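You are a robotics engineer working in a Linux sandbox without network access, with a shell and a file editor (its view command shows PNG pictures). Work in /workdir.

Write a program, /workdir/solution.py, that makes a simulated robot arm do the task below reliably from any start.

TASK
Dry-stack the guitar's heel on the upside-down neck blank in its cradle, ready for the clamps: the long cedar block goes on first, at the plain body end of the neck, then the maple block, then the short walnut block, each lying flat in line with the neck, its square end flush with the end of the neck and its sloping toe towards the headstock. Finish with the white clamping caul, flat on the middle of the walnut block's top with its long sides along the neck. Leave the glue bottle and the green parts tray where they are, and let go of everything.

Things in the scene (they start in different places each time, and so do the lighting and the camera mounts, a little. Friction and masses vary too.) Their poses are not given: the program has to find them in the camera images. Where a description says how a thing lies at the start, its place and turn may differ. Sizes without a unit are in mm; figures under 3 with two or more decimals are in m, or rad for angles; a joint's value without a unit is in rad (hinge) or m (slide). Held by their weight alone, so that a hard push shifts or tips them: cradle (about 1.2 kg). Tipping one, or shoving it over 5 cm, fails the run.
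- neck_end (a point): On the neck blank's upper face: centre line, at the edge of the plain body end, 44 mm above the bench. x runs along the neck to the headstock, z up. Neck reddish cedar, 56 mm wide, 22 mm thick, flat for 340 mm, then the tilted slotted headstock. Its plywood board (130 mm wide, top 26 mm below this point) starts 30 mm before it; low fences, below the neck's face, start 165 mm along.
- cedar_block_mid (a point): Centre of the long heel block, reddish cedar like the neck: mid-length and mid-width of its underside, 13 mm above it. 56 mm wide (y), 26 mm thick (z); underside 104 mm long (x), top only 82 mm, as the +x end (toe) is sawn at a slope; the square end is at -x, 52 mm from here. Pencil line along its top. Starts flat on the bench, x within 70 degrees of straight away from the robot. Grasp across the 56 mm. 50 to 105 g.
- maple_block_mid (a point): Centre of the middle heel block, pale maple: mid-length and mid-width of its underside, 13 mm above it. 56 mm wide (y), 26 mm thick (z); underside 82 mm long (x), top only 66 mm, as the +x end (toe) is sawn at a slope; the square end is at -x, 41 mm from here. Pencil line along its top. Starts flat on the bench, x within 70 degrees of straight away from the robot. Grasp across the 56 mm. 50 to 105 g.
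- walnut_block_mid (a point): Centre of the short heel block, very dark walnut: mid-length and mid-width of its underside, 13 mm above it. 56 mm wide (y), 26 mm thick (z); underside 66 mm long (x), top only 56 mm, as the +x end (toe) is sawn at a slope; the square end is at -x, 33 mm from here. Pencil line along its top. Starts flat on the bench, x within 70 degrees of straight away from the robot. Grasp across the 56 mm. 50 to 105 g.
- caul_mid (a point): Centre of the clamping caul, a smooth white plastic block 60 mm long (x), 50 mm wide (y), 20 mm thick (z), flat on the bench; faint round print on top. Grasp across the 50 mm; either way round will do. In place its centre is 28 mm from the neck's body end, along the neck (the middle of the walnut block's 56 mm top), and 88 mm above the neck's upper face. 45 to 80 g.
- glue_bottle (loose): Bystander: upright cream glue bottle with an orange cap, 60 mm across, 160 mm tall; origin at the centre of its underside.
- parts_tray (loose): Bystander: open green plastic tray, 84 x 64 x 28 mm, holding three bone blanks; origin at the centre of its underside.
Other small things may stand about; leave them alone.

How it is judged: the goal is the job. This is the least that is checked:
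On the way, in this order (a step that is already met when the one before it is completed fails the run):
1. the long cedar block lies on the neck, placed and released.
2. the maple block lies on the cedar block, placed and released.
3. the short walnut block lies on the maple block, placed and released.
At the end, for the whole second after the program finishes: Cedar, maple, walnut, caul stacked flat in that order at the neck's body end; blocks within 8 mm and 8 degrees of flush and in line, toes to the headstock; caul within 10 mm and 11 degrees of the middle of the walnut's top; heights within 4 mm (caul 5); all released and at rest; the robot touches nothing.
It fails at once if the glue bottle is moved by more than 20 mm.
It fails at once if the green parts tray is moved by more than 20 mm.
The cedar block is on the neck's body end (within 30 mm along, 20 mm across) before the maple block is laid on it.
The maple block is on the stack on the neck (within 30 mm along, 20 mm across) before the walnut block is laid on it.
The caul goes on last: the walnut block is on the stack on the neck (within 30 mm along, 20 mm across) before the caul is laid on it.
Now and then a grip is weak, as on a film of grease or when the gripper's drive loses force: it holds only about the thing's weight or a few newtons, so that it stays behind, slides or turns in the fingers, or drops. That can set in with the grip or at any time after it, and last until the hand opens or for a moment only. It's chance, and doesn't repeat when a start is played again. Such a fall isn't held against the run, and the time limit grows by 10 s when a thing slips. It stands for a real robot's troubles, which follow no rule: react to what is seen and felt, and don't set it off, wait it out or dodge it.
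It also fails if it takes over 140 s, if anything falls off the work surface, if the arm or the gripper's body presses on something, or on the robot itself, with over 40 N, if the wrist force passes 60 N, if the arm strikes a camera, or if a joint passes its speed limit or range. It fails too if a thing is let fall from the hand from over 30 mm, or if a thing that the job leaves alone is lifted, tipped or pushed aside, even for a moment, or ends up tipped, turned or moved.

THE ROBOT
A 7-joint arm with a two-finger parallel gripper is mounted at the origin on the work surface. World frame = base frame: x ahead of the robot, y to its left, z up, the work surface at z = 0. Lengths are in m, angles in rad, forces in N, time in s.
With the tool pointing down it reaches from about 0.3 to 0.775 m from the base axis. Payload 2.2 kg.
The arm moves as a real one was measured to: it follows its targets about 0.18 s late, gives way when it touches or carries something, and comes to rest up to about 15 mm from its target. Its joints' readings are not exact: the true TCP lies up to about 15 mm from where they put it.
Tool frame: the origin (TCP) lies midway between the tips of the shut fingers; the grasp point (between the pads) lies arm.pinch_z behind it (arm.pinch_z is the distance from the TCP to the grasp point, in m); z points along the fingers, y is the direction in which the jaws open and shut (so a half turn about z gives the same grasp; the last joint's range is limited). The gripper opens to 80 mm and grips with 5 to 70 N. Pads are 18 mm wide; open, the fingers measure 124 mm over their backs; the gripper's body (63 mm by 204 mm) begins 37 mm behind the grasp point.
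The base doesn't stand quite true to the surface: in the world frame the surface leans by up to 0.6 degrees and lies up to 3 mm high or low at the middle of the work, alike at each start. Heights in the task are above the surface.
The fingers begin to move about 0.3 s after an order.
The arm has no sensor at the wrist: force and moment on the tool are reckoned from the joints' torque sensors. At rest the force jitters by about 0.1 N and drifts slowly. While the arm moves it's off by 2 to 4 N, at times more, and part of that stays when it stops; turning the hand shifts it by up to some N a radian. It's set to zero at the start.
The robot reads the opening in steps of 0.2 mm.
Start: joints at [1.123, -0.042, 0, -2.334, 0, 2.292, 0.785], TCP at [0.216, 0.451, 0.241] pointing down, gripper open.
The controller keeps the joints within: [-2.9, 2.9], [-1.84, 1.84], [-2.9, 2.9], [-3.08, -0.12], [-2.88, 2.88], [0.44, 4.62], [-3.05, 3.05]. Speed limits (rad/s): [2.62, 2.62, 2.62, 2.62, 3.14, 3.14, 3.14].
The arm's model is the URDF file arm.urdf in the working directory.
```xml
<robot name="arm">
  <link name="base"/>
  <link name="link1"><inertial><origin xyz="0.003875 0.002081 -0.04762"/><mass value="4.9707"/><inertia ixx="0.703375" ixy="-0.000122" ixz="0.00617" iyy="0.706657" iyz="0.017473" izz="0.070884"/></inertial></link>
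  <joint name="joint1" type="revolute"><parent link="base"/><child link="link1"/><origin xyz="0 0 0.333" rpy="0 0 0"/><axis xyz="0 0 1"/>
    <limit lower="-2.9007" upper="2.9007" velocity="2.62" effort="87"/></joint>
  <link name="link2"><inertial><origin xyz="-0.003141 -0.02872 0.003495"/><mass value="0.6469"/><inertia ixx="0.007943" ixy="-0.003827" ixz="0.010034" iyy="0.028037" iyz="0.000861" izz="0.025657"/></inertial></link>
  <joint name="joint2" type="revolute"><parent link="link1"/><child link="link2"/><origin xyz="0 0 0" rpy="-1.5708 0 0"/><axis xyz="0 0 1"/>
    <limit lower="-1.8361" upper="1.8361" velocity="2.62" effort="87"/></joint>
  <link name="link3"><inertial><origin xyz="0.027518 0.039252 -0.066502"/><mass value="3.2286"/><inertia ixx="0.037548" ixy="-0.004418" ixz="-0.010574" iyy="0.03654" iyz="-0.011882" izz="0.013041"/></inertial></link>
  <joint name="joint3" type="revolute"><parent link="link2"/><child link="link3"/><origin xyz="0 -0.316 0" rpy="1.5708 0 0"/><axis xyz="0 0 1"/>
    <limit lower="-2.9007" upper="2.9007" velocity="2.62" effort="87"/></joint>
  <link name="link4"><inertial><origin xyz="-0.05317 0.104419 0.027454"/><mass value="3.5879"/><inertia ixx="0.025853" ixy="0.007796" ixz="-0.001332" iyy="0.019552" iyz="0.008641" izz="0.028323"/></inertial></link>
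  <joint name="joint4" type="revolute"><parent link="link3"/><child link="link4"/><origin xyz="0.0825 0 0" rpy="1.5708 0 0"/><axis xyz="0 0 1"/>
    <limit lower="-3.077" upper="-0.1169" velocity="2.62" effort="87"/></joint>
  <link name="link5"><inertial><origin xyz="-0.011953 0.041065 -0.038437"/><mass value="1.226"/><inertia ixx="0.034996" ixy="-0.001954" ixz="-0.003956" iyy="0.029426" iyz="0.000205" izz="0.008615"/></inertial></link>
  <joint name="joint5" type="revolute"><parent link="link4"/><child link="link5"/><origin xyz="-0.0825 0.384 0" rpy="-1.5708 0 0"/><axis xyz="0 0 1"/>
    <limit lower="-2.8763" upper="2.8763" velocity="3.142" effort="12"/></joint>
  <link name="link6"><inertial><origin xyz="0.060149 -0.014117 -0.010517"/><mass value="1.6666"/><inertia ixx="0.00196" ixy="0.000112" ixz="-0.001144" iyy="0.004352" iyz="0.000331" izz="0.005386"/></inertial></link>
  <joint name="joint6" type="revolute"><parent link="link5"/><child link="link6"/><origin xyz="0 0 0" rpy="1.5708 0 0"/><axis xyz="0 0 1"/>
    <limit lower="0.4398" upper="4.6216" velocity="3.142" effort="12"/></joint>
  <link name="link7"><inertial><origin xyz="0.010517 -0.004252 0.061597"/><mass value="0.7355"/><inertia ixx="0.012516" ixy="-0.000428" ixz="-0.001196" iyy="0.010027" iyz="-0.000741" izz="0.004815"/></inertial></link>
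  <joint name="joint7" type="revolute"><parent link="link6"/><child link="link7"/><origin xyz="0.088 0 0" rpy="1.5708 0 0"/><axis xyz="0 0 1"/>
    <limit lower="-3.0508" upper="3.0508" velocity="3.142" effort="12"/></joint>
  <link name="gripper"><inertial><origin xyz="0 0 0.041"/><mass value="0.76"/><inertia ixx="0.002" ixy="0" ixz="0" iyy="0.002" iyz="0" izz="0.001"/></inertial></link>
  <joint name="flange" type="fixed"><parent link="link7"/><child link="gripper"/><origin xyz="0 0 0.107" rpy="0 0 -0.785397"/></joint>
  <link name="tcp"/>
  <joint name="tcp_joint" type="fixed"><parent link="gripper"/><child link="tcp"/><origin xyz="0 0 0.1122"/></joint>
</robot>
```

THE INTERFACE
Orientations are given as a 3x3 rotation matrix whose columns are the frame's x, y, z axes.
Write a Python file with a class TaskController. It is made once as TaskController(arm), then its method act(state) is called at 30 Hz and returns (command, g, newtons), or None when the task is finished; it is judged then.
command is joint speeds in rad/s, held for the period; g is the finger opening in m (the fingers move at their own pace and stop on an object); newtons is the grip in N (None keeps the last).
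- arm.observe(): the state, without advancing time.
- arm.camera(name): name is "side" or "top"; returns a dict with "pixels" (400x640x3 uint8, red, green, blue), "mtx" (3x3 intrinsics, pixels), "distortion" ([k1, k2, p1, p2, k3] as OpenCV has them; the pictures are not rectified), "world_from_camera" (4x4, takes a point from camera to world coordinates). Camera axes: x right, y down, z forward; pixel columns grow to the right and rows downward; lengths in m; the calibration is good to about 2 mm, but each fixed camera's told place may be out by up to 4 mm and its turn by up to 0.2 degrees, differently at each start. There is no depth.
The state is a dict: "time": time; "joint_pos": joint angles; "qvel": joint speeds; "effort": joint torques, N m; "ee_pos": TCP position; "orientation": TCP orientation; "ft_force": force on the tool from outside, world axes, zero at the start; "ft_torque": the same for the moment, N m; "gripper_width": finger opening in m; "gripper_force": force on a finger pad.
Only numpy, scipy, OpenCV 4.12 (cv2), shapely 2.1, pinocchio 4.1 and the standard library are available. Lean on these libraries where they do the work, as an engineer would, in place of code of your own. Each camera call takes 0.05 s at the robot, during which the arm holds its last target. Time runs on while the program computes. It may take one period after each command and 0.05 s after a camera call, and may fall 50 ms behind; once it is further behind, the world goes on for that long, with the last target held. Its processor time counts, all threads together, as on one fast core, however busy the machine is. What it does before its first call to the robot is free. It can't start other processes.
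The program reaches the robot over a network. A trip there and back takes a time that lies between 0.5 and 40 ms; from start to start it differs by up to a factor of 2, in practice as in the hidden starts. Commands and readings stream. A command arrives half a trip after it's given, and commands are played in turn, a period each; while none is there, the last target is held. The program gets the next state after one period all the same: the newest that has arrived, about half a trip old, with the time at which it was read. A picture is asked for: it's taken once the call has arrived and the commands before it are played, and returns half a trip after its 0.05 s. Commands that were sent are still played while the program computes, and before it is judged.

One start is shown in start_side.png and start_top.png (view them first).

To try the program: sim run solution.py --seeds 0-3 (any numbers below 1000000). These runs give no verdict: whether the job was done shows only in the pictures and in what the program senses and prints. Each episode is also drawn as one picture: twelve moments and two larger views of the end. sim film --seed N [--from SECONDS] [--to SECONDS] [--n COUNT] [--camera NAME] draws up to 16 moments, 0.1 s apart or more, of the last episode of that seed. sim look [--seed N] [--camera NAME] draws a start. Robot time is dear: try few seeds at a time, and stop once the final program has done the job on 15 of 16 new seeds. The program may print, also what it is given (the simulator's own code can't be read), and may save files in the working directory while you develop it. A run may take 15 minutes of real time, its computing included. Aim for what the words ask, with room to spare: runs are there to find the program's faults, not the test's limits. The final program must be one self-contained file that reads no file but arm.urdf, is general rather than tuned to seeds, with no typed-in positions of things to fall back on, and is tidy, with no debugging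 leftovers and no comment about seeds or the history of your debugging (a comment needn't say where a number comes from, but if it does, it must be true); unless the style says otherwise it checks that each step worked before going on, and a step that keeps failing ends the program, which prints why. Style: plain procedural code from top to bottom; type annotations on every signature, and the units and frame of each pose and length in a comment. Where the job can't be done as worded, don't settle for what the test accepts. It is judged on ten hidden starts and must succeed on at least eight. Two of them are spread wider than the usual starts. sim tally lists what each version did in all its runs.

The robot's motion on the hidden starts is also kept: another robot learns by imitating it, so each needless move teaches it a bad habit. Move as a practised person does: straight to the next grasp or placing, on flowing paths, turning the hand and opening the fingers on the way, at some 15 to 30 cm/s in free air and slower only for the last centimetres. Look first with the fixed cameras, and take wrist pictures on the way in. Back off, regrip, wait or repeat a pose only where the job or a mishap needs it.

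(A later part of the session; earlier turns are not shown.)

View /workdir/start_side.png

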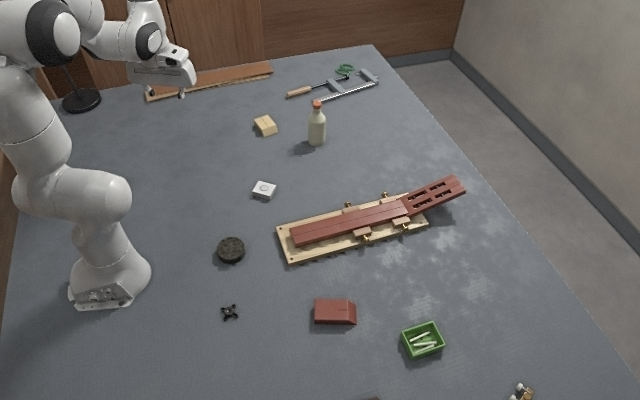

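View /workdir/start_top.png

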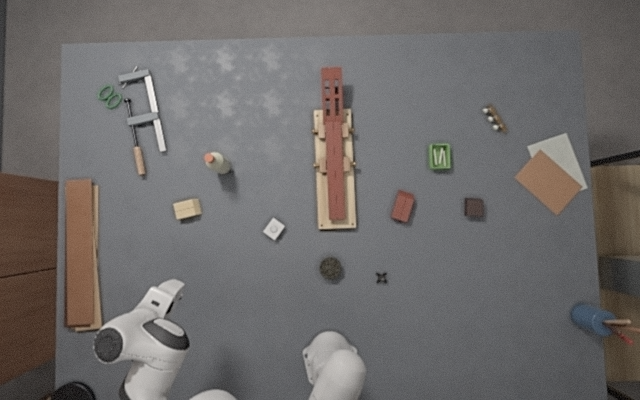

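```bash
cd /workdir; python3 - <<'E'
s=open('dev/p1.py').read()
s=s[:s.index('def loose_things')]
s=s.replace("from itertools import product\n","").replace("from scipy.optimize import linear_sum_assignment\n","")
s=s.replace("BENCH_PLANE = np.array([0.0, 0.0, 0.0])","BENCH_PLANE = np.array([0.001, -0.002, 0.002])")
s=s.replace('''# Layout of the filter's state''','''# The servo, as fitted to logged motion: springs and dampers at the joints and at the tool.
JOINT_SPRING = np.array([40, 30, 50, 25, 35, 25, 10])           # N m / rad
JOINT_DAMPER = np.array([3.9, 5.5, 5.8, 5.4, 3.4, 1.9, 1.0])    # N m s / rad
TOOL_SPRING = np.repeat([350, 21.8], 3)                         # N / m, N m / rad
TOOL_DAMPER = np.repeat([37.5, 3.1], 3)                         # N s / m, N m s / rad
FRICTION = np.array([0.73, 1.11, 0.8, 0.82, 0.5, 0.62, 0.62])   # N m
LOAD = np.array([-0.37, -0.87, 0.3, 0.7, 0.0, 0.09, 0.0])       # N m
SERVO_DELAY = 0.091                                             # s
JOINT_SPEED = 0.75 * MODEL.velocityLimit                        # rad/s, the most commanded

FREE_SPEED = 0.30   # m/s
TURN_SPEED = 1.5    # rad/s
ACCELERATION = 0.8  # m/s^2
TOUCH_SPEED = 0.03  # m/s
GRIP = 40.0         # N
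FULL_OPENING = 0.08  # m
PAD_HEIGHT = 0.0145  # m from a piece's underside up to the grasp point

# Layout of the filter's state''')
s=s.replace('''class JobError(Exception):
    """A step keeps failing, so the job ends."""
''','''@dataclass
class Robot:
    """The arm, its newest readings and what it has been told to do."""
    arm: Any
    state: dict
    stance: Array      # where the hand is meant to be
    offsets: Array     # joint offsets in use, rad; they follow the filter's while moving
    target: Array      # the servo's joint target, rad
    wanted: list[tuple[float, Array]]  # recent times (s) and joint readings (rad) aimed for
    speed: Array = field(default_factory=lambda: np.zeros(7))  # of the readings aimed for, rad/s
    lead: Array = field(default_factory=lambda: np.zeros(7))   # feed-forward, rad
    trim: Array = field(default_factory=lambda: np.zeros(7))   # integral feedback, rad
    opening: float = FULL_OPENING  # m
    grip: float = GRIP             # N
    holding: str | None = None


class Mishap(Exception):
    """A step went wrong; it is worth another look and another try."""


class JobError(Exception):
    """The job can't go on."""
''')
s=s.replace('''# ---------------------------------------------------------------- cameras
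''','''def stance_frame(stance: Array) -> Array:
    """The frame at the grasp point with x along the yaw and z from there to the wrist."""
    return make_frame(stance[:3], pitch=stance[4], yaw=stance[3])


def solve_joints(stance: Array, pinch: float, guess: Array) -> Array:
    """True joint angles (rad) for a stance, elbow up; pinch is arm.pinch_z in m."""
    goal = stance_frame(stance) @ make_frame([0, 0, -pinch], roll=np.pi)
    joints, free = guess.copy(), [0, 1, 3, 4, 5, 6]
    for _ in range(30):
        tool = tool_frame(joints)
        error = np.r_[goal[:3, 3] - tool[:3, 3], pin.log3(goal[:3, :3] @ tool[:3, :3].T)]
        if np.abs(error).max() < 1e-6:
            break
        slope = jacobian(joints)[:, free]
        step = slope.T @ np.linalg.solve(slope @ slope.T + 1e-5 * np.eye(6), error)
        joints[free] += step / max(1, np.abs(step).max() / 0.5)
    return joints


def jacobian(joints: Array) -> Array:
    """The tool's speed and turning rate, world axes, for unit joint speeds."""
    return pin.computeFrameJacobian(MODEL, DATA, joints, TCP, pin.LOCAL_WORLD_ALIGNED)


def arm_spheres(joints: Array) -> Array:
    """Spheres (x, y, z, radius) in m, world, that cover the arm at these true angles (rad)."""
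    tool = tool_frame(joints)
    shoulder, elbow, wrist = (DATA.oMi[i].translation for i in (2, 4, 5))
    parts = [
        (transform(tool, grid([0], [-0.05, 0.05], [-0.01, -0.035])), 0.016),
        (transform(tool, grid([0], np.linspace(-0.075, 0.075, 5), [-0.068, -0.1])), 0.036),
        (transform(tool, grid([0], [0.06], [-0.135])), 0.045),
        (transform(tool, grid([0], [0], [-0.15, -0.2, -0.26])), 0.052),
        (transform(DATA.oMi[5].homogeneous, grid([0], [0.08], [0, -0.07, -0.14])), 0.055),
        (transform(DATA.oMi[5].homogeneous, grid([0], [0.02], [-0.2, -0.28, -0.36])), 0.07),
        (wrist[None], 0.06),
        (np.linspace(shoulder, elbow, 4), 0.11),
        (np.linspace(np.zeros(3), shoulder, 4), 0.11),
    ]
    return np.vstack([spheres(centres, radius) for centres, radius in parts])


def spheres(centres: Array, radius: Any) -> Array:
    """Rows of (x, y, z, radius) in m, in the frame of the centres."""
    return np.column_stack([centres, np.broadcast_to(radius, len(centres))])


# ---------------------------------------------------------------- cameras
''')
s+='''def shade(scene: Scene, view: View, balls: Array) -> Array:
    """A mask of the pixels that the spheres (m, world) cover."""
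    mask = np.zeros(view.rgb.shape[:2], np.uint8)
    rotation, position = camera_pose(scene.mean, view)
    depths = (balls[:, :3] - position) @ rotation[:, 2]
    for pixel, radius in zip(project(scene.mean, view, balls[:, :3]),
                             view.mtx[0, 0] * balls[:, 3] / depths):
        cv2.circle(mask, np.int32(pixel.round()), round(radius) + 2, 1, -1)
    return mask > 0


def cradle_mask(scene: Scene, view: View) -> Array:
    """A mask of the pixels that the cradle and the neck cover."""
    board = grid([-0.034, 0.52], [-0.069, 0.069], [-0.04, -0.026])  # m, frame of the neck's end
    return cover(scene, view, transform(frame_of(scene, "neck"), board))


def colour_masks(name: str, view: View) -> list[Array]:
    """Masks of the pixels that have the piece's hue, from strict to lax."""
    red, yellow, bright = tints(cv2.GaussianBlur(view.rgb, (0, 0), 0.8))
    if name == "caul":
        around = cv2.medianBlur(np.uint8(np.clip(bright * 100, 1, 255)), 41) / 100
        plain = (np.abs(red) < 0.05) & (yellow < 0.1)
        return [plain & (bright > level * around) for level in (1.35, 1.22, 1.1)]
    if name == "maple":
        return [(yellow > level) & (red > -0.01) & (red < 0.9 * yellow) for level in (0.08, 0.035)]
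    levels = (0.18, 0.08, 0.03) if name == "cedar" else (0.08, 0.04, 0.02)
    return [(red > level) & (red > 0.6 * yellow) for level in levels]


def candidates(scene: Scene, top: View, name: str, free: Array) -> list[Array]:
    """Rough spots, good to a quarter turn, of free patches of the piece's hue and size."""
    length, _, width, thick = PIECES[name]
    found = []
    for mask in colour_masks(name, top):
        for pixels in blobs(mask & free, 80):
            outline = cv2.convexHull(np.int32(pixels))[:, 0]
            xy = unproject(scene.mean, top, outline, thick / 2)[:, :2]
            centre, sides, degrees = cv2.minAreaRect(np.float32(xy))
            sizes = np.sort(sides) / [width, length]
            if (0.65 < sizes.min() and sizes.max() < 1.5
                    and REACH[0] < np.hypot(*centre) < REACH[1]
                    and all(np.linalg.norm(spot[:2] - centre) > 0.004 for spot in found)):
                found.append(np.r_[centre, np.radians(degrees)])
    return found


def find_piece(scene: Scene, top: View, side: View, name: str, free: Array) -> None:
    """Find a piece as it lies at the start, among the free pixels of the top view."""
    rest = make_frame([0, 0, PIECES[name][3] / 2])
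    turns = grid(np.arange(2 if name == "caul" else 4) * np.pi / 2, [-0.15, 0, 0.15]).sum(1)
    best, best_spot = 10.0, None
    for rough in candidates(scene, top, name, free):
        for score, spot in search(scene.mean, top, name, rest, rough[:2], 0.009, rough[2] + turns, 6):
            if in_picture(side, project(scene.mean, side, np.r_[spot[:2], 0.02]), -8):
                score += search(scene.mean, side, name, rest, spot[:2], 0.006, spot[2:])[0][0]
            if name != "caul":  # a block's toe starts out pointing away from the robot
                score -= np.interp(abs(wrap(spot[2])), np.radians([70, 110]), [0, 6])
            if score > best:
                best, best_spot = score, spot
    if best_spot is None:
        raise JobError(f"the {name} piece is not to be seen")
    assume(scene, name, best_spot, rest)
    note_spot(scene, top, name, best_spot)
    if in_frame(scene, side, name, frame_of(scene, name)):
        measure(scene, side, name, 0.006)


def survey(scene: Scene, top: View, side: View, reading: Array) -> None:
    """Find everything in the first pictures, taken at these joint readings (rad)."""
    note_wrist(scene, top, reading)
    note_wrist(scene, side, reading)
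    find_neck(scene, top, side)
    scene.clutter = find_bottle(scene, top)
    known = np.vstack([scene.clutter, arm_spheres(reading + JOINT_OFFSETS)])
    free = ~(shade(scene, top, known) | cradle_mask(scene, top))
    for name in PIECES:
        find_piece(scene, top, side, name, free)
        free &= ~cover(scene, top, transform(frame_of(scene, name), 1.2 * corners(name)))
    # Whatever else is coloured or black, like the tray, is taken to be as high as the tray.
    red, yellow, bright = tints(cv2.GaussianBlur(top.rgb, (0, 0), 0.8))
    for pixels in blobs(free & ((np.hypot(red, yellow) > 0.09) | (bright < 0.4)), 12):
        points = unproject(scene.mean, top, pixels[(pixels % 2 == 0).all(1)], 0.028)
        near = np.linalg.norm(points, axis=1) < REACH[1]
        scene.clutter = np.vstack([scene.clutter, spheres(points[near], 0.0)])


# ---------------------------------------------------------------- planning

def obstacles(scene: Scene, without: str | None = None) -> Array:
    """Everything on the bench but one piece, as spheres (x, y, z, radius) in m, world."""
    cradle = np.vstack([  # m, frame of the neck's end: neck, board, fences, headstock
        grid(np.arange(0, 0.34, 0.014), [-0.028, 0, 0.028], [0]),
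        grid(np.arange(-0.03, 0.17, 0.012), [-0.065, 0.065], [-0.026]),
        grid([-0.03], np.arange(-0.06, 0.065, 0.012), [-0.026]),
        grid(np.arange(0.165, 0.34, 0.014), [-0.075, -0.05, 0.05, 0.075], [0]),
        grid(np.arange(0.36, 0.52, 0.02), [-0.035, 0.035], [0.045])])
    points = [transform(frame_of(scene, "neck"), cradle)]
    for name in PIECES.keys() - {without}:
        ends = transform(frame_of(scene, name), corners(name))[EDGES[:, :2]]
        points.append(np.linspace(ends[:, 0], ends[:, 1], 7).reshape(-1, 3))
    return np.vstack([scene.clutter, spheres(np.vstack(points), 0.0)])


def hand_boxes(opening: float) -> Array:
    """Boxes round fingers, body and wrist: centre and half sizes in m, in the stance's frame.

    The hand is taken to be the same on both sides, so each box also stands for its mirror image.
    """
    return np.array([[0, opening / 2 + 0.011, 0.014, 0.010, 0.011, 0.023],
                     [0, 0, 0.092, 0.032, 0.102, 0.055],
                     [0, 0, 0.2, 0.047, 0.047, 0.1]])


def clearances(stances: Array, boxes: Array, balls: Array) -> Array:
    """The least gap (m, at most 0.05) between the boxes and the spheres, at each stance."""
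    gaps = []
    for stance in stances:
        near = balls[np.abs(balls[:, :2] - stance[:2]).max(1) < 0.17]
        local = (near[:, :3] - stance[:3]) @ stance_frame(stance)[:3, :3]
        local[:, 1] = np.abs(local[:, 1])
        beyond = np.abs(local[:, None] - boxes[:, :3]) - boxes[:, 3:]
        distance = np.linalg.norm(np.maximum(beyond, 0), axis=2) + np.minimum(beyond.max(2), 0)
        gaps.append((distance - near[:, 3:]).min(initial=0.05))
    return np.array(gaps)


def wrist_angle(stance: Array) -> float:
    """About the last joint's angle (rad) at a stance, whose yaw is not wrapped."""
    return np.pi / 4 + np.arctan2(stance[1], stance[0]) - stance[3]


def reachable(robot: Robot, stance: Array) -> bool:
    """Whether the arm can take the stance well inside its joints' ranges."""
    guess = np.r_[np.arctan2(stance[1], stance[0]), 0.4, 0, -2.1, 0, 2.5, wrist_angle(stance)]
    joints = solve_joints(stance, robot.arm.pinch_z, guess)
    room = np.minimum(joints - MODEL.lowerPositionLimit, MODEL.upperPositionLimit - joints)
    return room.min() > 0.08 and joints[3] < -0.7 and abs(joints[4]) < 1.3


def plan_grasp(robot: Robot, scene: Scene, name: str) -> tuple[Array, float]:
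    """The stance and opening (m) to grip a piece with.

    Best is upright and square over its centre of mass. Where a neighbour is in the way the
    hand opens less, shifts along the piece, leans, or comes in askew.
    """
    under, top, width, thick = PIECES[name]
    frame, seat = frame_of(scene, name), seat_frame(scene, name)
    heading = np.arctan2(-frame[0, 1], frame[1, 1])
    turn = wrap(scene.mean[SLOT["neck"]][2] - heading, np.pi if name == "caul" else 2 * np.pi)
    balls = obstacles(scene, name)
    # Columns: shift along the piece (m), pitch (rad), skew (rad), gap beside each pad (m).
    options = grid(np.r_[0, -0.12, 0.12, -0.24, 0.24] * top, [0, -0.2, 0.2, -0.42, 0.42],
                   [0, -0.15, 0.15, -0.3, 0.3], [0.012, 0.007])
    options = options[(options[:, 2] == 0) | (options[:, 3] > 0.01)]
    costs = np.abs(options - [0, 0, 0, 0.012]) @ [200, 8, 20, 500]
    best, choice = np.inf, None
    for i in np.argsort(costs):
        if costs[i] >= best:
            break
        shift, pitch, skew, gap = options[i]
        point = np.array([[(top - under) / 4 + shift, 0, 0]])  # m, the piece's frame
        rise = np.array([0, 0, PAD_HEIGHT - thick / 2 + 0.006 * abs(pitch)])  # m, world
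        opening = FULL_OPENING if skew else min(width + 2 * gap, FULL_OPENING)
        grasp = np.r_[transform(frame, point)[0] + rise, heading + skew, pitch]
        room = clearances(grasp + np.outer([0, 0.03], UP), hand_boxes(opening), balls).min()
        cost = costs[i] + np.interp(room, [-0.05, 0.002, 0.008, 0.015], [500, 16, 4, 0])
        if cost >= best:
            continue
        twins = [np.r_[grasp[:3], grasp[3] + half * np.pi, pitch * (-1) ** abs(half)]
                 for half in range(-3, 4)]
        for j in np.argsort([abs(twin[3] - robot.stance[3]) + 0.3 * abs(twin[3] + turn)
                             for twin in twins]):
            place = np.r_[transform(seat, point)[0], twins[j][3] + turn, twins[j][4]]
            if all(abs(wrist_angle(s)) < 2.8 and reachable(robot, s) for s in (twins[j], place)):
                best, choice = cost, (twins[j], opening, room)
                break
    if choice is None or choice[2] < -0.002:
        raise JobError(f"the hand can't get at the {name} piece without hitting something")
    return choice[:2]


def arch(start: Array, goal: Array, lift: float, bow: float) -> Array:
    """Stances that rise from the start, swing over and come straight down on the goal.

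    lift (m) is added to the height of the swing; bow (m) bends it towards the base.
    """
    apart = np.linalg.norm(goal[:2] - start[:2]) + 0.1 * abs(goal[3] - start[3])
    over_start, over_goal = start + 0.06 * UP, goal + 0.06 * UP
    ceiling = min(max(over_start[2], over_goal[2]), max(start[2], goal[2], 0.2))
    for over in (over_start, over_goal):
        over[2] = np.clip(over[2], ceiling - 0.15 * apart, ceiling) + lift
    middle = (over_start + over_goal) / 2
    middle[2] = ceiling + lift
    radius = np.linalg.norm(middle[:2])
    middle[:2] *= max(radius - bow, 0.35) / radius
    controls = [start, start + 0.015 * UP * (over_start[2] - start[2] > 0.03), over_start, middle,
                over_goal, goal + 0.015 * UP * (over_goal[2] - goal[2] > 0.03), goal]
    return BSpline(np.r_[0, 0, np.arange(6), 5, 5], controls, 2)(np.linspace(0, 5, 151))


def plan_path(start: Array, goal: Array, boxes: Array, balls: Array) -> Array:
    """The shortest arch of stances that keeps the boxes well away from the spheres."""
    best, choice = np.inf, None
    for lift, bow in [(0, 0), (0.03, 0), (0, 0.07), (0.03, 0.14), (0.07, 0), (0.12, 0), (0.17, 0)]:
        path = arch(start, goal, lift, bow)
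        probes = path[::5]
        room = clearances(probes, boxes, balls)
        # Near its ends a path can't be much clearer than the ends themselves.
        need = [room[end] - 0.002 + 0.25 * np.linalg.norm(probes[:, :2] - probes[end, :2], axis=1)
                for end in (0, -1)]
        lack = np.max(np.minimum(np.min(need, axis=0), 0.022) - room)
        if lack < best - 0.001:
            best, choice = lack, path
        if lack <= 0:
            break
    return choice


def pace(path: Array, arrival: float) -> Array:
    """One stance a period along the path: brisk in the air, arriving at this speed (m/s)."""
    reach = FREE_SPEED / TURN_SPEED  # m of travel that a rad of turning counts as
    steps = np.diff(path, axis=0) * [1, 1, 1, reach, 2 * reach]
    travel = np.r_[0, np.cumsum(np.linalg.norm(steps, axis=1) + 1e-9)]
    even, stride = np.linspace(0, travel[-1], 400, retstep=True)
    path = np.column_stack([np.interp(even, travel, column) for column in path.T])
    heading = np.gradient(gaussian_filter1d(path[:, :3], 2, axis=0, mode="nearest"), stride, axis=0)
    bend = np.linalg.norm(np.cross(heading, np.gradient(heading, stride, axis=0)), axis=1)
    # Moving and turning each have their own limit.
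    share = np.maximum(np.linalg.norm(heading, axis=1),
                       np.sqrt(np.maximum(1 - np.sum(heading ** 2, axis=1), 0)))
    limit = np.minimum(FREE_SPEED / share, np.sqrt(1.5 * ACCELERATION / (bend + 1e-6)))
    limit = np.minimum(limit, 0.04 + 3.5 * (even[-1] - even))
    limit[0], limit[-1] = 0, arrival
    ramp = 2 * ACCELERATION * even
    squares = np.minimum(np.minimum.accumulate(limit ** 2 - ramp) + ramp,
                         np.minimum.accumulate((limit ** 2 + ramp)[::-1])[::-1] - ramp)
    speed = np.sqrt(np.maximum(squares, 1e-8))
    times = np.r_[0, np.cumsum(2 * stride / (speed[1:] + speed[:-1]))]
    ticks = np.linspace(0, times[-1], int(times[-1] / PERIOD) + 2)[1:]
    return np.column_stack([np.interp(ticks, times, column) for column in path.T])


def in_sight(scene: Scene, view: View, joints: Array, points: Array) -> bool:
    """Whether the arm, at these true angles (rad), leaves the camera a view of the points (m)."""
    balls = arm_spheres(joints)
    rays = camera_pose(scene.mean, view)[1] - points
    rays /= np.linalg.norm(rays, axis=1, keepdims=True)
    towards = balls[:, None, :3] - points
    along = np.maximum(np.sum(towards * rays, axis=2, keepdims=True), 0)
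    return (np.linalg.norm(towards - along * rays, axis=2) > balls[:, 3:] + 0.005).all()


# ---------------------------------------------------------------- moving

def hand_stance(robot: Robot, scene: Scene) -> Array:
    """The stance that the hand really has."""
    tool = tool_frame(robot.state["joint_pos"] + scene.mean[SLOT["joints"]])
    yaw = robot.stance[3] + wrap(np.arctan2(tool[0, 1], -tool[1, 1]) - robot.stance[3])
    return np.r_[tool[:3, 3] - robot.arm.pinch_z * tool[:3, 2], yaw, -np.arcsin(tool[2, 0])]


def step(robot: Robot, stance: Array, feedback: bool = True) -> Steps:
    """Steer for the stance for one period. Without feedback the arm stays soft, for contact."""
    now = robot.state["time"]
    times, aims = zip(*robot.wanted)
    aim = solve_joints(stance, robot.arm.pinch_z, aims[-1] + robot.offsets) - robot.offsets
    speed = (aim - aims[-1]) / PERIOD
    # Lead the target by as much as the servo's springs need to drive the wanted motion.
    slope = jacobian(aim)
    spring = np.diag(JOINT_SPRING) + slope.T * TOOL_SPRING @ slope
    damper = np.diag(JOINT_DAMPER) + slope.T * TOOL_DAMPER @ slope
    torque = (pin.crba(MODEL, DATA, aim) @ np.clip((speed - robot.speed) / PERIOD, -5, 5)
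              + damper @ speed + FRICTION * np.tanh(speed / 0.015) + LOAD)
    robot.lead += 0.7 * (np.linalg.solve(spring, torque) - robot.lead)
    if feedback:
        due = [np.interp(now - SERVO_DELAY, times, column) for column in np.transpose(aims)]
        robot.trim = np.clip(robot.trim + 2.5 * PERIOD * (due - robot.state["joint_pos"]),
                             -0.04, 0.04)
    command = np.clip((aim + robot.lead + robot.trim - robot.target) / PERIOD,
                      -JOINT_SPEED, JOINT_SPEED)
    robot.target = robot.target + command * PERIOD
    robot.stance, robot.speed, robot.wanted = stance, speed, robot.wanted[-8:] + [(now, aim)]
    yield command, robot.opening, robot.grip


def check_hold(robot: Robot) -> None:
    """Raise a mishap if the fingers have lost the piece that they should hold."""
    if robot.holding and robot.state["gripper_width"] < PIECES[robot.holding][2] - 0.004:
        raise Mishap(f"the {robot.holding} piece slipped out of the fingers")


def follow(robot: Robot, scene: Scene, stances: Array) -> Steps:
    """Pass through the stances, one a period; brake if the hand hits or loses something."""
    usual = robot.state["ft_force"].copy()
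    for i, stance in enumerate(stances):
        robot.offsets += 0.08 * (scene.mean[SLOT["joints"]] - robot.offsets)
        yield from step(robot, stance)
        usual += 0.03 * (robot.state["ft_force"] - usual)
        try:
            check_hold(robot)
            if np.linalg.norm(robot.state["ft_force"] - usual) > 12:
                raise Mishap("the hand ran into something")
        except Mishap:
            for ahead in i + np.cumsum(np.linspace(0.85, 0, 7)):
                yield from step(robot, np.array([np.interp(ahead, range(len(stances)), column)
                                                 for column in stances.T]), feedback=False)
            raise


def settle(robot: Robot, scene: Scene) -> Steps:
    """Let the hand catch up with its stance."""
    for _ in range(20):
        yield from step(robot, robot.stance)
        if (np.linalg.norm((hand_stance(robot, scene) - robot.stance)[:3]) < 0.0025
                and np.abs(robot.state["qvel"]).max() < 0.06):
            return


def look(robot: Robot, scene: Scene, camera: str, count: int = 1) -> View:
    """Take so many pictures with a camera and make one view of them."""
    return make_view(scene, camera, [robot.arm.camera(camera) for _ in range(count)])


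def calibrate(robot: Robot, scene: Scene) -> list[View]:
    """With the arm at rest, look at the wrist with both cameras; give back the views."""
    views = []
    readings = []
    for camera in CAMERAS:
        before = robot.arm.observe()["joint_pos"]
        views.append(look(robot, scene, camera))
        readings.append((before + robot.arm.observe()["joint_pos"]) / 2)
    for view, reading in zip(views, readings):
        note_wrist(scene, view, reading)
    return views


# ---------------------------------------------------------------- the steps of the job

def plan_reach(robot: Robot, scene: Scene, name: str) -> Array:
    """Set the opening for a piece and give the stances, one a period, that lead to its grasp."""
    grasp, robot.opening = plan_grasp(robot, scene, name)
    path = plan_path(robot.stance, grasp, hand_boxes(robot.opening), obstacles(scene))
    return pace(path, 0.0)


def grip(robot: Robot, scene: Scene, name: str) -> Steps:
    """Close the fingers, calibrating while they start, and check that they hold the piece."""
    width = PIECES[name][2]
    if np.linalg.norm((hand_stance(robot, scene) - robot.stance)[:3]) > 0.007:
        raise Mishap(f"the fingers didn't get down beside the {name} piece")
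    robot.opening, robot.grip = width - 0.02, GRIP
    began = robot.state["time"]
    yield from step(robot, robot.stance)
    calibrate(robot, scene)
    firm = 0
    while firm < 3 and robot.state["time"] < began + 1.5:
        yield from step(robot, robot.stance, feedback=False)
        closed = abs(robot.state["gripper_width"] - width) < 0.002
        firm = firm + 1 if closed and robot.state["gripper_force"] > GRIP / 2 else 0
    if firm < 3:
        raise Mishap(f"no firm grip on the {name} piece: "
                     f"{robot.state['gripper_width'] * 1000:.0f} mm, "
                     f"{robot.state['gripper_force']:.0f} N")
    robot.holding = name


def carry(robot: Robot, scene: Scene, name: str) -> Steps:
    """Carry the piece to just over its seat; give back the stance that seats it."""
    under, _, width, thick = PIECES[name]
    hand, frame, seat = hand_stance(robot, scene), frame_of(scene, name), seat_frame(scene, name)
    # The jaws have centred and squared the piece; along it, it sits where it was gripped.
    point = transform(np.linalg.inv(frame), hand[None, :3]) * [1, 0, 1]  # m, the piece's frame
    heading = hand[3] + wrap(np.arctan2(-frame[0, 1], frame[1, 1]) - hand[3], np.pi)
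    turn = wrap(scene.mean[SLOT["neck"]][2] - heading)
    if name == "caul" and abs(turn) > np.pi / 2:
        turn, point = wrap(turn, np.pi), point * [-1, 1, 1]
    place = np.r_[transform(seat, point)[0], hand[3] + turn, hand[4]]
    load = [0, 0, -point[0, 2], under / 2 + abs(point[0, 0]), width / 2, thick / 2]
    boxes = np.vstack([hand_boxes(width), load])
    path = plan_path(robot.stance, place + 0.006 * UP, boxes, obstacles(scene, name))
    yield from follow(robot, scene, pace(path, TOUCH_SPEED))
    return place


def set_down(robot: Robot, scene: Scene, name: str, place: Array) -> Steps:
    """Lower the piece until the stack bears it, and let go."""
    free = robot.state["ft_force"][2]
    while robot.state["ft_force"][2] - free < 2.5:
        check_hold(robot)
        height = hand_stance(robot, scene)[2] - place[2]
        if height < -0.008 or robot.stance[2] < place[2] - 0.025:
            raise Mishap(f"the {name} piece met nothing where its seat should be")
        yield from step(robot, robot.stance - TOUCH_SPEED * PERIOD * UP, feedback=height > 0.002)
    robot.holding, robot.opening = None, FULL_OPENING
    began = robot.state["time"]
    rest = robot.stance + (hand_stance(robot, scene) - robot.stance) * UP / 2
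    for stance in np.linspace(robot.stance, rest, 4):
        yield from step(robot, stance, feedback=False)
    calibrate(robot, scene)
    while robot.state["gripper_width"] < PIECES[name][2] + 0.01:
        if robot.state["time"] > began + 3:
            raise JobError("the fingers don't open")
        yield from step(robot, rest, feedback=False)
    seat = seat_frame(scene, name)
    assume(scene, name, np.r_[seat[:2, 3], scene.mean[SLOT["neck"]][2]],
           make_frame([0, 0, NECK_TOP + SEATS[name][1]]))


def plan_lookout(robot: Robot, scene: Scene, views: list[View], points: Array) -> Array:
    """Stances, one a period, to the nearest place that leaves the cameras a view of the points."""
    moves = grid(np.linspace(-0.24, 0, 4), np.linspace(-0.16, 0.8, 13), [0, 0.06])  # m, world
    moves[:, 2] += max(0.24 - robot.stance[2], 0)
    for move in moves[np.argsort(np.linalg.norm(moves, axis=1))]:
        goal = np.r_[robot.stance[:3] + move, robot.stance[3], 0]
        goal[3] += wrist_angle(goal) - wrist_angle(robot.stance)
        if 0.34 < np.linalg.norm(goal[:2]) < 0.7 and goal[0] > 0.1:
            joints = solve_joints(goal, robot.arm.pinch_z, robot.wanted[-1][1])
            if all(in_sight(scene, view, joints, points) for view in views):
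                path = plan_path(robot.stance, goal, hand_boxes(FULL_OPENING), obstacles(scene))
                return pace(path, 0.0)
    raise JobError("the arm can't get out of the cameras' way")


def check_seated(scene: Scene, views: list[View], name: str) -> None:
    """Raise a mishap unless the views show the piece flush and in line on its seat."""
    for view in views:
        believed = scene.mean[SLOT[name]]
        yaws = believed[2] + grid(np.arange(4) * np.pi / 2, [-0.12, 0, 0.12]).sum(1)
        fits = search(scene.mean, view, name, scene.rest[name], believed[:2], 0.012, yaws, 4)
        seat = seat_frame(scene, name)
        print(name, view.name, *[(round(sc), ((sp[:2] - seat[:2, 3]) @ seat[:2, :2] * 1000).round(1).tolist(), round(np.degrees(wrap(sp[2] - believed[2])))) for sc, sp in fits])


def do_job(robot: Robot) -> Steps:
    """The whole job."""
    scene = new_scene()
    views = [look(robot, scene, "top", 4), look(robot, scene, "side")]
    survey(scene, *views, robot.state["joint_pos"])
    robot.offsets = scene.mean[SLOT["joints"]].copy()
    robot.stance = hand_stance(robot, scene)
    for name in PIECES:
        yield from follow(robot, scene, plan_reach(robot, scene, name))
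        yield from settle(robot, scene)
        yield from grip(robot, scene, name)
        place = yield from carry(robot, scene, name)
        yield from set_down(robot, scene, name, place)
        yield from follow(robot, scene, plan_lookout(robot, scene, views, transform(frame_of(scene, name), corners(name))))
        yield from settle(robot, scene)
        check_seated(scene, [look(robot, scene, c) for c in CAMERAS], name)


class TaskController:
    """Hands each state to the job and each of the job's commands to the arm."""

    def __init__(self, arm: Any) -> None:
        state = arm.observe()
        joints = np.array(state["joint_pos"])
        self.robot = Robot(arm, state, stance=np.zeros(5), offsets=JOINT_OFFSETS.copy(),
                           target=joints, wanted=[(state["time"], joints)])
        self.job = do_job(self.robot)

    def act(self, state: dict) -> Command | None:
        self.robot.state = state
        try:
            return next(self.job, None)
        except JobError as error:
            print(f"Stopping: {error}.")
            return None
'''
s=s.replace('CAMERAS = ("top", "side")','CAMERAS = ("top", "side")\nUP = np.array([0, 0, 1, 0, 0])  # a stance\'s height')
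open('solution.py','w').write(s)
E
cat > dev/hook.py <<'E'

import pickle as _pk, time as _tm, traceback as _tb, copy as _cp
_TC=TaskController
class _Arm:
    def __init__(s,a,o): s.a=a;s.o=o;s.pinch_z=a.pinch_z
    def observe(s): return s.a.observe()
    def camera(s,n):
        b=s.a.observe();c=s.a.camera(n);s.o.shots.append((n,b,s.a.observe(),c,_ph[0]));return c
_ph=['start'];_ev=[];_R=[]
def _wrap(n):
    f=globals()[n]
    def g(*a,**k):
        sc=[x for x in a if isinstance(x,Scene)];nm=[x for x in a if isinstance(x,str)]
        _ph[0]=n+':'+''.join(nm);_ev.append((_ph[0],_R[0].robot.state['time'],len(_R[0].shots),dict(mean=sc[0].mean.copy(),cov=sc[0].cov.copy(),rest=dict(sc[0].rest),clutter=sc[0].clutter,grey=sc[0].grey),_R[0].robot.stance.copy(),_R[0].robot.state))
        return f(*a,**k)
    globals()[n]=g
for _n in ('plan_reach','grip','carry','set_down','check_seated','plan_lookout','recover','relocate'):
    if _n in globals():_wrap(_n)
class TaskController(_TC):
    def __init__(s,arm): s.shots=[];s.log=[];_R[:]=[s];_ev.clear();super().__init__(_Arm(arm,s))
    def act(s,st):
        t=_tm.process_time()
        try:r=super().act(st)
        except Exception: print(_tb.format_exc());r=None
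        s.log.append((st,s.robot.wanted[-1][1],s.robot.target.copy(),s.robot.trim.copy(),r,_ph[0],_tm.process_time()-t))
        if r is None:
            for n in CAMERAS:_ph[0]='end';s.robot.arm.camera(n)
        if r is None or (np.linalg.norm(st['ft_force'])>30 and not hasattr(s,'d')):
            s.d=1;fn='/workdir/data/r_%d.pkl'%_tm.time_ns();print('FILE',fn);_pk.dump((s.shots,s.log,_ev),open(fn,'wb'))
        return r
E
cat > dev/run.sh <<'E'
cd /workdir; cat solution.py $2 dev/hook.py > dev/logged.py; sim run dev/logged.py --seeds $1 > /tmp/o.txt; grep -v -e FILE -e 'printed:' /tmp/o.txt | sed 's/(forces smoothed.*limit)//'
python3 - <<'P'
import re,os
for blk in re.split(r'(?m)^(?=seed \d+:)',open('/tmp/o.txt').read()):
    f=re.findall(r'FILE (\S+)',blk)
    if f: os.rename(f[-1],'data/r%s.pkl'%re.match(r'seed (\d+)',blk)[1])
P
E
cat > dev/pl.py <<'E'
from c import *
import solution as S
shots,log,ev=L('r'+sys.argv[1]);a,b=map(float,sys.argv[2:4]) if len(sys.argv)>2 else (0,999)
log=[l for l in log if a<=l[0]['time']<=b and l[4] is not None]
t=np.array([l[0]['time'] for l in log]);W=np.array([l[1] for l in log]);A=np.array([l[0]['joint_pos'] for l in log]);g=lambda k:np.array([l[0][k] for l in log])
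Wd=np.array([np.interp(t-.091,t,q) for q in W.T]).T;P=np.array([S.tool_frame(q)[:3,3] for q in Wd]);E=g('ee_pos')
plot('pics/p.png',t,[('speed,z',np.c_[np.linalg.norm(np.gradient(E,t,axis=0),axis=1),E[:,2]]),('cmd',[l[4][0] for l in log]),('pos err',(E-P)*1e3),('qerr',(A-Wd)*1e3),('trim',[l[3]*1e3 for l in log]),('F',g('ft_force')),('grip',np.c_[g('gripper_width')*1e3,g('gripper_force')])],H=170)
print([(e[0],round(e[1],1)) for e in ev]);print([(round(l[0]['time'],1),round(l[6],2)) for l in log if l[6]>.03])
E
cat > dev/tv2.py <<'E'
import os;os.environ['M']='solution'
from tv import *
class Arm: pinch_z=.0088
def start(s):
    if os.path.exists(f'/workdir/data/s{s}.pkl'):return L(f's{s}')
    sh=L(f'r{s}')[0];return dict(st=sh[0][1],top=[x[3] for x in sh[:4]],side=[sh[4][3]])
if __name__=='__main__':
  ims=[]
  for s in eval(sys.argv[1]):
    d=start(s);t=time.process_time();sc=S.new_scene();V=[S.make_view(sc,n,d[n]) for n in S.CAMERAS];q=d['st']['joint_pos']
    try:
      S.survey(sc,*V,q);o=f'{s} t={time.process_time()-t:.2f} bottle{sc.clutter[0,:2]} n={len(sc.clutter)}'
      r=S.Robot(Arm,d['st'],np.zeros(5),S.JOINT_OFFSETS,q,[(0,q)]);r.stance=S.hand_stance(r,sc)
      for n in S.PIECES:
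        t=time.process_time();g,op=S.plan_grasp(r,sc,n)[:2];m=sc.mean[S.SLOT[n]]
        o+=f'|{n[:3]} y{np.degrees(S.wrap(m[2])):4.0f} g{np.degrees(g[3]):4.0f} p{g[4]:.1f} o{op*1e3:.0f} c{S.clearances([g],S.hand_boxes(op),S.obstacles(sc,n))[0]*1e3:.0f} t{time.process_time()-t:.2f}'
        r.stance=r.stance*0;r.stance[:4]=np.r_[S.seat_frame(sc,n)[:3,3],sc.mean[24]]
      print(o)
    except S.JobError as e:print(s,e);continue
    for n in os.environ.get('N','walnut').split(','):
        for v in V:ims.append(cv2.putText(draw(sc,v,n,k=4,W=180),str(s),(3,14),0,.5,(0,255,255)))
  cv2.imwrite('pics/z.png',tile(ims,10))
E
export OMP_NUM_THREADS=1; python3 dev/tv2.py 'range(16)' && bash dev/run.sh 0-1; python3 dev/pl.py 0
```

View /workdir/pics/p.png

```text
0 t=0.81 bottle[0.68 0.36] n=201|ced y  23 g  23 p0.0 o80 c50 t0.00|map y -77 g -77 p0.0 o80 c50 t0.00|wal y -54 g -54 p0.0 o80 c50 t0.00|cau y  24 g  24 p0.0 o74 c50 t0.00
1 t=0.77 bottle[0.67 0.38] n=202|ced y -17 g -17 p0.0 o80 c50 t0.00|map y  15 g  15 p0.0 o80 c25 t0.00|wal y -35 g -35 p-0.4 o80 c17 t0.01|cau y 156 g -24 p-0.0 o74 c32 t0.00
2 t=0.76 bottle[0.7  0.41] n=247|ced y -49 g 131 p-0.0 o80 c30 t0.00|map y -24 g -24 p0.0 o80 c50 t0.00|wal y -14 g -14 p0.0 o80 c50 t0.00|cau y  96 g -84 p-0.0 o74 c50 t0.00
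3 t=0.88 bottle[0.7  0.34] n=280|ced y -41 g -41 p0.0 o80 c50 t0.00|map y   4 g   4 p0.0 o80 c50 t0.00|wal y  50 g  50 p0.0 o80 c50 t0.00|cau y 137 g -43 p-0.0 o74 c29 t0.00
4 t=0.76 bottle[0.69 0.39] n=245|ced y -41 g -41 p0.0 o80 c50 t0.00|map y -15 g -15 p0.0 o80 c50 t0.00|wal y -40 g -40 p0.0 o80 c50 t0.00|cau y 163 g -34 p-0.4 o80 c7 t0.06
5 t=1.05 bottle[0.7  0.33] n=234|ced y -47 g -47 p0.0 o80 c22 t0.00|map y -54 g -54 p0.0 o80 c50 t0.00|wal y  34 g  34 p0.0 o80 c16 t0.01|cau y 103 g -77 p-0.0 o74 c50 t0.00
6 t=0.68 bottle[0.68 0.39] n=239|ced y  -5 g  -5 p0.0 o80 c50 t0.00|map y  28 g  28 p0.0 o80 c25 t0.00|wal y  22 g  22 p0.0 o80 c25 t0.00|cau y 112 g -68 p-0.0 o74 c50 t0.00
7 t=0.69 bottle[0.69 0.37] n=271|ced y  57 g  57 p0.0 o80 c32 t0.00|map y -26 g -26 p0.0 o80 c50 t0.00|wal y   7 g   7 p0.0 o80 c50 t0.00|cau y  71 g  71 p0.0 o74 c13 t0.00
8 t=1.03 bottle[0.71 0.38] n=213|ced y -24 g -24 p0.0 o80 c30 t0.00|map y -53 g -53 p0.0 o80 c46 t0.00|wal y -17 g -17 p0.0 o80 c29 t0.00|cau y  59 g  59 p0.0 o74 c50 t0.00
9 t=0.77 bottle[0.71 0.38] n=262|ced y  70 g  70 p0.0 o80 c38 t0.00|map y -55 g -55 p0.0 o80 c50 t0.00|wal y  34 g  34 p0.0 o80 c50 t0.00|cau y  89 g  89 p0.0 o74 c50 t0.00
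10 t=0.81 bottle[0.65 0.42] n=221|ced y  69 g  69 p0.0 o80 c50 t0.00|map y -32 g -32 p0.0 o80 c50 t0.00|wal y  86 g  86 p0.0 o80 c26 t0.00|cau y  11 g  11 p0.0 o74 c50 t0.00
11 t=0.78 bottle[0.69 0.41] n=185|ced y -72 g 108 p-0.0 o80 c50 t0.00|map y  -9 g  -9 p0.0 o80 c50 t0.00|wal y  58 g  58 p0.0 o80 c31 t0.00|cau y  54 g  54 p0.0 o74 c50 t0.00
12 t=0.84 bottle[0.71 0.42] n=268|ced y -60 g 120 p-0.0 o80 c13 t0.00|map y  20 g  20 p0.0 o80 c48 t0.00|wal y   2 g   2 p0.0 o80 c50 t0.00|cau y  99 g -81 p-0.0 o74 c16 t0.00
13 t=0.90 bottle[0.69 0.38] n=265|ced y -82 g  98 p-0.0 o80 c50 t0.00|map y  21 g  21 p0.0 o80 c26 t0.00|wal y  -3 g  -3 p0.0 o80 c28 t0.00|cau y 164 g -16 p-0.0 o74 c50 t0.00
14 t=0.91 bottle[0.66 0.34] n=205|ced y  25 g  25 p0.0 o80 c50 t0.00|map y 125 g 125 p0.0 o80 c50 t0.00|wal y -25 g -25 p0.0 o80 c24 t0.00|cau y  22 g  22 p0.0 o74 c28 t0.00
15 t=0.79 bottle[0.69 0.36] n=135|ced y  -4 g  -4 p0.0 o80 c50 t0.00|map y  62 g  62 p0.0 o80 c50 t0.00|wal y  81 g  81 p0.0 o80 c50 t0.00|cau y  90 g  90 p0.0 o74 c50 t0.00
seed 0: ran (37.61 s, 0.69 s of it while the program computed)
  peaks : {'wrist_N': 6.07, 'joint_speed': 0.55}
    cedar top (44, [-0.9, -1.3], 1) (44, [-0.9, -1.3], 1) (44, [-0.7, -1.2], 1) (44, [-0.9, -1.3], 1)
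    cedar side (71, [-2.5, -4.2], 0) (71, [-2.4, -4.4], 0) (68, [-0.7, -4.2], 0) (50, [-4.1, -4.4], -179)
    maple top (50, [4.0, -2.2], -1) (38, [-4.7, -2.4], -2) (38, [-12.5, -2.1], 179) (37, [-2.0, -2.5], 179)
    maple side (77, [3.0, -3.7], -3) (77, [3.1, -3.7], -3) (65, [-12.5, -2.8], 178) (59, [-2.2, -3.0], 178)
    walnut top (38, [-4.7, 0.4], -180) (38, [5.3, 0.7], 0) (38, [5.2, 0.9], 0) (31, [0.9, 5.1], 88)
    walnut side (46, [2.7, 0.7], 1) (42, [0.2, 0.1], 178) (41, [-0.8, 0.5], 180) (35, [-0.5, 5.5], 91)
    caul top (34, [0.9, 2.9], 0) (34, [0.9, 2.9], -180) (34, [0.7, 3.0], -180) (34, [0.7, 3.0], 0)
    caul side (53, [1.9, 2.7], 2) (53, [1.9, 2.7], -178) (52, [2.5, 3.0], -179) (52, [2.5, 3.0], 1)
seed 1: ran (37.08 s, 0.9 s of it while the program computed)
  peaks : {'wrist_N': 4.42, 'joint_speed': 0.81}
    cedar top (49, [-3.4, -0.9], 0) (49, [-3.3, -0.7], 0) (49, [-3.0, -0.8], 0) (34, [-7.3, -1.0], 178)
    cedar side (47, [-5.1, -1.1], -2) (47, [-5.0, -1.2], -1) (40, [-11.7, -1.4], -3) (39, [-1.1, 2.0], -2)
    maple top (43, [0.5, -3.5], 0) (33, [-15.8, -3.1], 178) (33, [-8.4, -3.3], -2) (31, [-5.8, -3.5], 179)
    maple side (62, [-0.4, -2.8], -2) (62, [-0.1, -2.8], -2) (61, [-16.7, -2.8], -180) (60, [-1.7, -2.6], -2)
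    walnut top (36, [4.0, 0.6], 2) (35, [-8.3, 0.5], -180) (34, [-3.5, 0.7], -179) (31, [-0.2, 4.3], 92)
    walnut side (47, [1.3, 1.8], 1) (45, [-3.9, 6.9], 91) (38, [-3.4, -3.3], -88) (37, [-10.2, 1.5], -177)
    caul top (36, [2.7, -3.2], -180) (36, [2.7, -3.2], 0) (36, [2.6, -3.0], -1) (36, [2.6, -3.0], 179)
    caul side (53, [2.2, -3.0], 0) (53, [2.2, -3.0], -180) (35, [-11.3, -3.6], 0) (35, [-11.3, -3.6], -180)
seed 0 drawn, picture: /workdir/pics/film_20_0.png
seed 1 drawn, picture: /workdir/pics/film_20_1.png
2 run
[('plan_reach:cedar', 0.0), ('grip:cedar', 4.1), ('carry:cedar', 4.7), ('set_down:cedar', 6.5), ('plan_lookout:', 7.4), ('check_seated:cedar', 9.0), ('plan_reach:maple', 9.0), ('grip:maple', 12.2), ('carry:maple', 12.9), ('set_down:maple', 15.3), ('plan_lookout:', 16.1), ('check_seated:maple', 17.7), ('plan_reach:walnut', 17.7), ('grip:walnut', 21.3), ('carry:walnut', 22.0), ('set_down:walnut', 24.8), ('plan_lookout:', 25.7), ('check_seated:walnut', 27.2), ('plan_reach:caul', 27.2), ('grip:caul', 30.3), ('carry:caul', 30.9), ('set_down:caul', 33.1), ('plan_lookout:', 34.0), ('check_seated:caul', 36.0)]
[(0.0, 0.69), (4.1, 0.05), (7.0, 0.06), (9.0, 0.16), (12.2, 0.05), (15.8, 0.04), (17.7, 0.18), (21.4, 0.04), (25.4, 0.04), (27.2, 0.13), (30.3, 0.04), (33.6, 0.04)]
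```

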